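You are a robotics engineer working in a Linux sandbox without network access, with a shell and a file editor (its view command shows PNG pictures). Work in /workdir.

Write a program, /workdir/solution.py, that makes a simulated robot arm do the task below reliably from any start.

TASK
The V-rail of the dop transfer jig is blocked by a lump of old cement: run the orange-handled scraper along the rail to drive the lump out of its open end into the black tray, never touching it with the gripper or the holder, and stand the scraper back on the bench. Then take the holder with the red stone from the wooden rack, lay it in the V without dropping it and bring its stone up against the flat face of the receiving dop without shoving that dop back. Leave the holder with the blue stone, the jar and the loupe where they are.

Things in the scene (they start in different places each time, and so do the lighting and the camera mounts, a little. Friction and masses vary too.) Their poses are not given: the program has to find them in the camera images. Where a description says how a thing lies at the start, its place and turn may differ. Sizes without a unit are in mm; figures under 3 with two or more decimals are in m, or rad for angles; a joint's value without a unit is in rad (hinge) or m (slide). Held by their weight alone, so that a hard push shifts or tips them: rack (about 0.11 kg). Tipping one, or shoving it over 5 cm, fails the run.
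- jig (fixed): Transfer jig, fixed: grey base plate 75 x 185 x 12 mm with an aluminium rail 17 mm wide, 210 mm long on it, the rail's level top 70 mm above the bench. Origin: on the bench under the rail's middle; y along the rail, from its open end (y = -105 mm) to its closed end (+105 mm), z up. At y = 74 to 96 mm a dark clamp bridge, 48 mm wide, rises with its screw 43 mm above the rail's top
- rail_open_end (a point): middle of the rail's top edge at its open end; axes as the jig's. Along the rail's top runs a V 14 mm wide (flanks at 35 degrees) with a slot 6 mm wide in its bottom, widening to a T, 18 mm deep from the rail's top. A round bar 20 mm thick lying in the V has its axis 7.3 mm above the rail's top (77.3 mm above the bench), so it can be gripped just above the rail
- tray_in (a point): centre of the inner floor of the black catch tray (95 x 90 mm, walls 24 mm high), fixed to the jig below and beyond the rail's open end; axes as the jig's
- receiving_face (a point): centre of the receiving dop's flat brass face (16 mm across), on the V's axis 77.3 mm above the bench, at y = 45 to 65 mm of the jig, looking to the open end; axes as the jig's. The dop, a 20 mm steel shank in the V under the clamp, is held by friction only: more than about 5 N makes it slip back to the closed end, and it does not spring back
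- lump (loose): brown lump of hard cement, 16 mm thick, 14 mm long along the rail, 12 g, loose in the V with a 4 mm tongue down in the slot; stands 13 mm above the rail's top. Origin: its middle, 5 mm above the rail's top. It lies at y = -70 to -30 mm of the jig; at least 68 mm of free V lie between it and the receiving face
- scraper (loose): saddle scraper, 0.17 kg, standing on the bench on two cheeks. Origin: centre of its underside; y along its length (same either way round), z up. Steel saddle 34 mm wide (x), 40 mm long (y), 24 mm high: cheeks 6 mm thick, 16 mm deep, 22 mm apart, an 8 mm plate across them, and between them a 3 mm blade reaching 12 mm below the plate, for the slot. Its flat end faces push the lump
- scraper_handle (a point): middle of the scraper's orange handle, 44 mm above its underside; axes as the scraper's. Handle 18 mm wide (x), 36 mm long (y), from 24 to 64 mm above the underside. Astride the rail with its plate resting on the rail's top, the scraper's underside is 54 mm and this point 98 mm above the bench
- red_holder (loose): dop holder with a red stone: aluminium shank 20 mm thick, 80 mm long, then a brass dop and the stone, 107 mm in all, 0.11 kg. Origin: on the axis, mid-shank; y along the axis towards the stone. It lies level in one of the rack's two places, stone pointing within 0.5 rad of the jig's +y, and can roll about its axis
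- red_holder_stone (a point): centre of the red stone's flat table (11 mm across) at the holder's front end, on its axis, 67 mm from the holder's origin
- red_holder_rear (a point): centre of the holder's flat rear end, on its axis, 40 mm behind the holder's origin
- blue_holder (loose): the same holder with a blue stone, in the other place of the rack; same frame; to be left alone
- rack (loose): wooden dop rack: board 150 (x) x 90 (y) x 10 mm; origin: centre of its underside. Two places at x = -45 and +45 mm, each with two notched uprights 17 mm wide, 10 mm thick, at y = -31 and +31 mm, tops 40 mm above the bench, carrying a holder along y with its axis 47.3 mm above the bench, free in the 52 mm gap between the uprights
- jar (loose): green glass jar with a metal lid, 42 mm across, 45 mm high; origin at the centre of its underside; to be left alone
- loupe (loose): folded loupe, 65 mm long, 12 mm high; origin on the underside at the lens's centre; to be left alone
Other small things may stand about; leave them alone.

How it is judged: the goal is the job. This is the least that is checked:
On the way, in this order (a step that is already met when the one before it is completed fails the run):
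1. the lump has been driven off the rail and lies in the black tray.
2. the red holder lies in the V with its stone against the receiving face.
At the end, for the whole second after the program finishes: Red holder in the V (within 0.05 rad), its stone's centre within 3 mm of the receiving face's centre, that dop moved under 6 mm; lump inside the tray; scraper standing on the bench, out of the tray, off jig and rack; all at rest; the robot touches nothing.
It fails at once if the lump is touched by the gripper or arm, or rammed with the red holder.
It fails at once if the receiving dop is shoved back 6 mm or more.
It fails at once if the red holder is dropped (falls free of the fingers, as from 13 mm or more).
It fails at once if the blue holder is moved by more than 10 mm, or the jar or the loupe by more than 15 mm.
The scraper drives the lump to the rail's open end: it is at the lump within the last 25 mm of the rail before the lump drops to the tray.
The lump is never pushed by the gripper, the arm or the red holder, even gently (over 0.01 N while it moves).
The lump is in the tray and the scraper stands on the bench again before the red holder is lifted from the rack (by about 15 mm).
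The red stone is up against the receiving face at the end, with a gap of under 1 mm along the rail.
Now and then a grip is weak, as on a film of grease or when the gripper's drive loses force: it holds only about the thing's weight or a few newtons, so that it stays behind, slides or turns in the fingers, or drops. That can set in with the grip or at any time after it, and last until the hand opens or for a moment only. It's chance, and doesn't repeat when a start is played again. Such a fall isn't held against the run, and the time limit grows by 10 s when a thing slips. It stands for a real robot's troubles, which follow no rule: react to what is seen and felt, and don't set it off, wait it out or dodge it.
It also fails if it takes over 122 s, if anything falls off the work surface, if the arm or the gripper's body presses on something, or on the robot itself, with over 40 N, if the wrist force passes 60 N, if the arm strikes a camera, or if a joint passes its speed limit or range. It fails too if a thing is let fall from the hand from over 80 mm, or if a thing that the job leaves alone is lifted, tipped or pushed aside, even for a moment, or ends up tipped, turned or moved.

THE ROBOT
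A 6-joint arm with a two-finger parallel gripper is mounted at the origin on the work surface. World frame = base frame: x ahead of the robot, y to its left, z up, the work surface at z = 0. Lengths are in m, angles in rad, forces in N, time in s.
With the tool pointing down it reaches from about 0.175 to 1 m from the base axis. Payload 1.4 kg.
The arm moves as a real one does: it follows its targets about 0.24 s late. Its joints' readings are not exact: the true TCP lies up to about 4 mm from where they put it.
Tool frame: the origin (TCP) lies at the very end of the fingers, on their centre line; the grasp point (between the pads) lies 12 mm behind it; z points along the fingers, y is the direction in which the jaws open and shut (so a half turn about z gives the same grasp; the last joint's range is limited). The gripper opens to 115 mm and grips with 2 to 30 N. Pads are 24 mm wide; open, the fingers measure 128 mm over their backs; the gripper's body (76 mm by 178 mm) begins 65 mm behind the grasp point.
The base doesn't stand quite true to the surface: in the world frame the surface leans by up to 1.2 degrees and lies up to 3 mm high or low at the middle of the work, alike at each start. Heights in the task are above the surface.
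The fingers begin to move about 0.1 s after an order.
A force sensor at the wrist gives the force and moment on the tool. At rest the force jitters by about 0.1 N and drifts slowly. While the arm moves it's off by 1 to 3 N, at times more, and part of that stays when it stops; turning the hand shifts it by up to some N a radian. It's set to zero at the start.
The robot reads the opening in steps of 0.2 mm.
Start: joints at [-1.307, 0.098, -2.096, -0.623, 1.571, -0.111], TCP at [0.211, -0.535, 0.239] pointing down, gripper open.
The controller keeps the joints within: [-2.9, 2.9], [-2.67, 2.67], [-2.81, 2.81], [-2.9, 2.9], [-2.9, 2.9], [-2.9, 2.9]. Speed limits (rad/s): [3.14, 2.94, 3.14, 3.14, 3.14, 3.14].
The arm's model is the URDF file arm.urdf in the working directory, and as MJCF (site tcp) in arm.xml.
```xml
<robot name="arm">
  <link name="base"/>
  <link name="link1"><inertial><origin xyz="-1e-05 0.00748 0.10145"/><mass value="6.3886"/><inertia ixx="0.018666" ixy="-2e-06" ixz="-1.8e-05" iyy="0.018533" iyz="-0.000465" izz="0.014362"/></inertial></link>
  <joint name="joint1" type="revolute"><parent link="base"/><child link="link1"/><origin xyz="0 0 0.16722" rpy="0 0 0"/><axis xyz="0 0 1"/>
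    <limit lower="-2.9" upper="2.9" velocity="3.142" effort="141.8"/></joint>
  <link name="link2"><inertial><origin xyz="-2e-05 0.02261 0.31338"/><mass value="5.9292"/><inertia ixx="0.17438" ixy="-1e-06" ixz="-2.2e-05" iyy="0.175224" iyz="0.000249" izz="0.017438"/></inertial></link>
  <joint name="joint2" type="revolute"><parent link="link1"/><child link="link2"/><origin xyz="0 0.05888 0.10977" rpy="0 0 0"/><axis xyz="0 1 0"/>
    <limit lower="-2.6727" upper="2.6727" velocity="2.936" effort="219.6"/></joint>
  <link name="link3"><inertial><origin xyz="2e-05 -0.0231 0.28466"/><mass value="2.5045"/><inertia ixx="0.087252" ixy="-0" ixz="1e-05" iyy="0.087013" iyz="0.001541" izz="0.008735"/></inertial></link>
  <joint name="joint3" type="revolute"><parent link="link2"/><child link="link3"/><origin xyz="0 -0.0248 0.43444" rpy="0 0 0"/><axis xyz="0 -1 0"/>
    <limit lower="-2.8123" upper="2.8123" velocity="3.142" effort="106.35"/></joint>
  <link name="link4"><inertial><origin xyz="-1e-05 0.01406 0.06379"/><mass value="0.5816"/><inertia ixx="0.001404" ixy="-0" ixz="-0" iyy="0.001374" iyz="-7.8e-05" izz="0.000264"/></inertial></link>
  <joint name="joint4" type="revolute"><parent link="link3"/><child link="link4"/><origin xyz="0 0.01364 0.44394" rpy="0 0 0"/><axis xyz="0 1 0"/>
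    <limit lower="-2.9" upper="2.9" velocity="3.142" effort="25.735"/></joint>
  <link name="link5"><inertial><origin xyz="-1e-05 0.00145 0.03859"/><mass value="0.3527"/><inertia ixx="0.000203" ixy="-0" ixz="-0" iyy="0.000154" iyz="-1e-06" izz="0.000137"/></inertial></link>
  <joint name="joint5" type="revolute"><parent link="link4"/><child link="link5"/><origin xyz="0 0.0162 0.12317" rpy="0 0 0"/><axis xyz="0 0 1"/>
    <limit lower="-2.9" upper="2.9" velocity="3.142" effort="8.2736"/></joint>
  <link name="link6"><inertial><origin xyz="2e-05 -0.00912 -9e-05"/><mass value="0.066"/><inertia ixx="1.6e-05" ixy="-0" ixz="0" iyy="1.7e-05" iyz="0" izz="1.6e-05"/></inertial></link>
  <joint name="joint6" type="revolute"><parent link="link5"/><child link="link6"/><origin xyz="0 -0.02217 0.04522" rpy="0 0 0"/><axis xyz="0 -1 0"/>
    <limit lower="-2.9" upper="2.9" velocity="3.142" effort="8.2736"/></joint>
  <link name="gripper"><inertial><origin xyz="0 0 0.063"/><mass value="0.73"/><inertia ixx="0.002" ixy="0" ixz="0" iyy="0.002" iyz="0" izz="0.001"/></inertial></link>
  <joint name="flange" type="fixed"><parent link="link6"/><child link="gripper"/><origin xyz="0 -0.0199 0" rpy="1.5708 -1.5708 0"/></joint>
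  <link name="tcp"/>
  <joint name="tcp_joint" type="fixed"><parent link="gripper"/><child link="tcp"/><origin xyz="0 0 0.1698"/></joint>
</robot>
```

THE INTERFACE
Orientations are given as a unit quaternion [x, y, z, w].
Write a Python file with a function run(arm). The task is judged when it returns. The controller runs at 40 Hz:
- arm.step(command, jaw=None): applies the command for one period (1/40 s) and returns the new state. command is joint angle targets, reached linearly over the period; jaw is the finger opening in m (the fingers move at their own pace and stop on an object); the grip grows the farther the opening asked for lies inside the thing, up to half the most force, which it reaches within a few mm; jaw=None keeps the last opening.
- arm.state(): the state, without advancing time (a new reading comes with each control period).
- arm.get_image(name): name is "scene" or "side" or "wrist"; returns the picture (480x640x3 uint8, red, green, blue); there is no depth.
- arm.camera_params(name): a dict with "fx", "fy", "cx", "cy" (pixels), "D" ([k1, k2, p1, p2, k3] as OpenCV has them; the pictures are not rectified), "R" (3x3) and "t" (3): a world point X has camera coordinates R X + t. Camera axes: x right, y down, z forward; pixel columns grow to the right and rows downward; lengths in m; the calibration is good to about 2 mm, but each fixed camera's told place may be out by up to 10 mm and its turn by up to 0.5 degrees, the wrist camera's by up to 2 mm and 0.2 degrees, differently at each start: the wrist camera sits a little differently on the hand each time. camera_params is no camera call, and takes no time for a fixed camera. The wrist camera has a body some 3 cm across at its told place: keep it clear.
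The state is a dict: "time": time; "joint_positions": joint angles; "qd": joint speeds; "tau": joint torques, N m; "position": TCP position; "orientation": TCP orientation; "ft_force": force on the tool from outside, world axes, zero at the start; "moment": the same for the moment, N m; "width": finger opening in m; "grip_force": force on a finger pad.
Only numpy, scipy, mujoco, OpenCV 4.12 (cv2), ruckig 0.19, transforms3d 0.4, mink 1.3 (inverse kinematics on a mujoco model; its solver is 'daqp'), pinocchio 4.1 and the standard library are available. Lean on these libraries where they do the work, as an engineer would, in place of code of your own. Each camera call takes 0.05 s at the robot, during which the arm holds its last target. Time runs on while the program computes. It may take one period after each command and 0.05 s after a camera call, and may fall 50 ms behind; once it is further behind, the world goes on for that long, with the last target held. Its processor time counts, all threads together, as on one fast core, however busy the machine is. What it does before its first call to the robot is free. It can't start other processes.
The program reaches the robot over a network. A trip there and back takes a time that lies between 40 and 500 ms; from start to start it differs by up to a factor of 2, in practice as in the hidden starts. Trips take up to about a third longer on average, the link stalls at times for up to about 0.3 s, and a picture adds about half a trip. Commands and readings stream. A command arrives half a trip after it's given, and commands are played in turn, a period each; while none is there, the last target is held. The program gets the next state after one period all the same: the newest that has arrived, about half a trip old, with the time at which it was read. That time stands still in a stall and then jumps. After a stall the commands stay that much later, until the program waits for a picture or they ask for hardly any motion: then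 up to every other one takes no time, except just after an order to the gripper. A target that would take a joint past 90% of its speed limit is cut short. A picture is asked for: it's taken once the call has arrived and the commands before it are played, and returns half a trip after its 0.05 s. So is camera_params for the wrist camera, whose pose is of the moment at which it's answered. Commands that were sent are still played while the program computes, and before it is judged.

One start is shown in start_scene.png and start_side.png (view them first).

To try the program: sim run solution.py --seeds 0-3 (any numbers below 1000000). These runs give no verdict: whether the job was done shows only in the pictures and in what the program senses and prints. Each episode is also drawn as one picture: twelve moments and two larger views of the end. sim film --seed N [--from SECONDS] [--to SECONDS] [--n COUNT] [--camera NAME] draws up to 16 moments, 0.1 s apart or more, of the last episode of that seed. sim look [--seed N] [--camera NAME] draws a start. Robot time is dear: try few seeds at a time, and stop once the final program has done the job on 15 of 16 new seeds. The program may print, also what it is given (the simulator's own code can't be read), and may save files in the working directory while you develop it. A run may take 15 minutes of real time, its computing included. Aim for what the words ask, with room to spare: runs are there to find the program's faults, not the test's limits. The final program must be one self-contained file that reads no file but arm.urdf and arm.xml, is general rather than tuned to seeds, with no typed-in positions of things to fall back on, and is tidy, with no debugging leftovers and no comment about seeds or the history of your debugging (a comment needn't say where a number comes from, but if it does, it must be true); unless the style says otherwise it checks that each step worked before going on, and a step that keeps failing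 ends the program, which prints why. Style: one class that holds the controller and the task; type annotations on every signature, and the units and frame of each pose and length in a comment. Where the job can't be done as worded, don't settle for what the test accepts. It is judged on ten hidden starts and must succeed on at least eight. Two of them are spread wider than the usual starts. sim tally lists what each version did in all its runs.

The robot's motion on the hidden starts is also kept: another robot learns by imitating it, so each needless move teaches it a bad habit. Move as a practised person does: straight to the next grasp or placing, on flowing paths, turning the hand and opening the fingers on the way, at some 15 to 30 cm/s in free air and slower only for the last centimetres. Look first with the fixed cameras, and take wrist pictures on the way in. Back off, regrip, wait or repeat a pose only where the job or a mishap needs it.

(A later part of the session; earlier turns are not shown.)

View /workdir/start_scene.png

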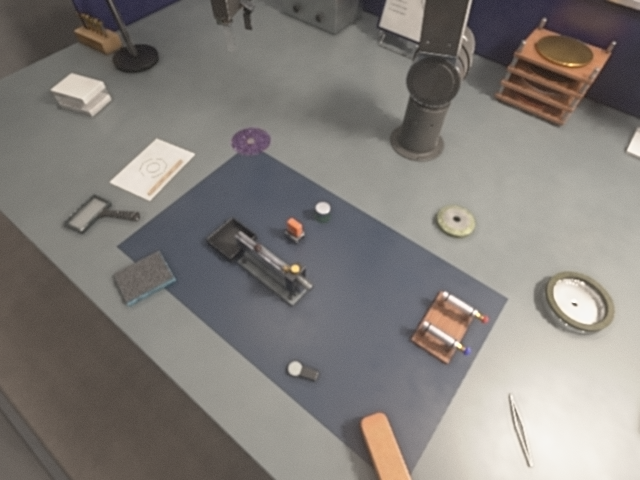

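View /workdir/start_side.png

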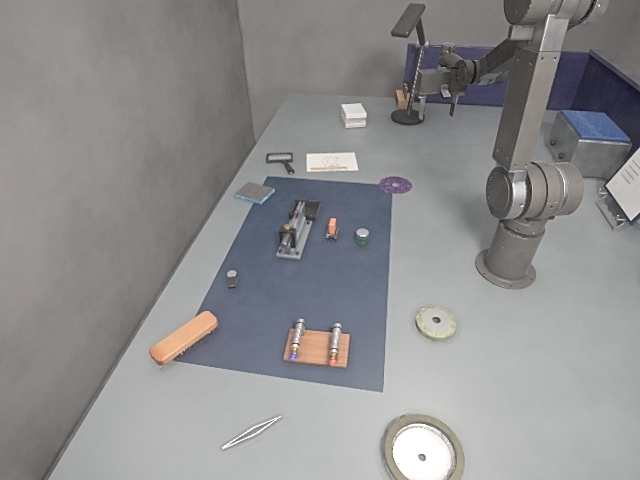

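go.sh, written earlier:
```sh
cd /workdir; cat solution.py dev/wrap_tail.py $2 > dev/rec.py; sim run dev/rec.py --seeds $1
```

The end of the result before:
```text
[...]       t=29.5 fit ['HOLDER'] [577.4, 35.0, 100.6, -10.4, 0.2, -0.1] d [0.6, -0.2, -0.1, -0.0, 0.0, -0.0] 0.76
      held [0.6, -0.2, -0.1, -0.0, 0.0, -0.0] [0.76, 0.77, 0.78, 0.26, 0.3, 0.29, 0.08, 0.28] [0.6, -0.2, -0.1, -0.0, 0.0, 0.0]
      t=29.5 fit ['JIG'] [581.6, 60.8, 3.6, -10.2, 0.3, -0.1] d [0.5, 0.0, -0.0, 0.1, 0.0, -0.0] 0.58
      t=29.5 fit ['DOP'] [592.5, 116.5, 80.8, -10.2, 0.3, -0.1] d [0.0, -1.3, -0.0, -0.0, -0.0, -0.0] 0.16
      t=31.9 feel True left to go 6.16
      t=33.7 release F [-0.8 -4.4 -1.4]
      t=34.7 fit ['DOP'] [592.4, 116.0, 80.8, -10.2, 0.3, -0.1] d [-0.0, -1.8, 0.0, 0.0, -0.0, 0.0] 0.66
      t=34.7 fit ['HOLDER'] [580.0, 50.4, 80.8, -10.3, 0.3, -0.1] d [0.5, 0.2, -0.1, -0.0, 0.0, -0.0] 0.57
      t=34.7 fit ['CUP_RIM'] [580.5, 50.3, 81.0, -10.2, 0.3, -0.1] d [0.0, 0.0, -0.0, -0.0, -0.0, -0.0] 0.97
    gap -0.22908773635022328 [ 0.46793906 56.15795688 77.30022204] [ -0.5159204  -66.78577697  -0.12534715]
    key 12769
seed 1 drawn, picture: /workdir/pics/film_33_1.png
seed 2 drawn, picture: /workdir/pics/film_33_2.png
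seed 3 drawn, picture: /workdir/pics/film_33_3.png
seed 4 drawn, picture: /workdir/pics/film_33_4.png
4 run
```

```bash
cd /workdir; cat > dev/touch.py <<'E'
def _touch(self,top):
    self.jaw=0.;self.move([(at(z=25)@top,NEAR)]);self.wait(.5)
    r=self.feel([(at(z=7)@top,SLOW),(at(z=-7)@top,.002)],np.array([0,0,-1]),1.5)
    print('TOUCH true minus seen',round((self.tool()-top)[2,3]*1e3,2));self.move([(at(z=60)@top,NEAR)])
def _clear(self,guess):
    self.jaw=OPEN;self.move([(self.level(guess,116-41)@SCRAPER_GRIP@at(x=-14),FAST)])
    T=self.see_scraper(self.look(),guess,False);_touch(self,T@at(z=64-41)@SCRAPER_GRIP)
def _seat(self,guess):
    self.jaw=OPEN;self.move(self.over(self.level(guess,116+7.5)@HOLDER_GRIP@at(x=-14),.15))
    T=self.see_holder(self.look(),guess,False);_touch(self,T@at(z=17.5)@HOLDER_GRIP)
Rec.clear_rail=_clear;Rec.seat_holder=_seat
E
mkdir -p runs_a; cp runs/* runs_a/; bash dev/go.sh 1,3,4 dev/touch.py | grep -v search
```

```text
seed 1: ran (27.48 s, 0.21 s of it while the program computed)
  peaks (forces smoothed over 0.04 s; joint_speed as a share of its limit): {'wrist_N': 9.02, 'joint_speed': 0.33}
  printed:
      t=5.2 fit ['SCRAPER'] [485.3, -246.8, 4.4, -3.6, 0.0, 0.0] d [0.7, -1.2, 4.4, 2.4, 0.0, 0.0] 0.93
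      t=11.9 feel True left to go 5.99
    TOUCH true minus seen -1.01
      t=17.5 fit ['HOLDER'] [431.3, 352.4, 51.4, 7.3, 0.0, 0.0] d [-2.1, -1.9, 4.1, -0.7, 0.0, 0.0] 0.87
      t=24.6 feel True left to go 5.52
    TOUCH true minus seen -1.48
    key 94649
seed 3: ran (24.37 s, 0.27 s of it while the program computed)
  peaks (forces smoothed over 0.04 s; joint_speed as a share of its limit): {'wrist_N': 7.47, 'joint_speed': 0.28}
  printed:
      t=4.2 fit ['SCRAPER'] [503.7, -248.9, -1.4, -2.7, -0.1, -0.0] d [-0.4, 1.2, -1.4, -0.7, -0.1, -0.0] 0.86
      t=8.1 feel True left to go 11.72
    TOUCH true minus seen 4.72
      t=13.4 fit ['HOLDER'] [459.6, 377.5, 53.4, -1.6, 0.0, 0.0] d [1.2, -0.0, 6.1, -0.6, 0.0, 0.0] 0.87
      t=21.6 feel True left to go 3.03
    TOUCH true minus seen -3.97
    key 28592
seed 4: ran (22.55 s, 0.27 s of it while the program computed)
  peaks (forces smoothed over 0.04 s; joint_speed as a share of its limit): {'wrist_N': 10.73, 'joint_speed': 0.35}
  printed:
      t=4.6 fit ['SCRAPER'] [362.3, -220.1, -3.2, 0.0, -0.1, -0.0] d [0.3, -0.2, -3.2, 6.0, -0.1, -0.0] 0.79
      t=7.5 feel True left to go 14.19
    TOUCH true minus seen 7.19
      t=12.6 fit ['HOLDER'] [353.4, 288.5, 51.7, 15.1, -0.0, 0.0] d [0.5, -1.2, 4.4, 0.1, -0.0, 0.0] 0.63
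      t=19.7 feel True left to go 5.37
    TOUCH true minus seen -1.63
    key 12769
seed 1 drawn, picture: /workdir/pics/film_36_1.png
seed 3 drawn, picture: /workdir/pics/film_36_3.png
seed 4 drawn, picture: /workdir/pics/film_36_4.png
3 run
```

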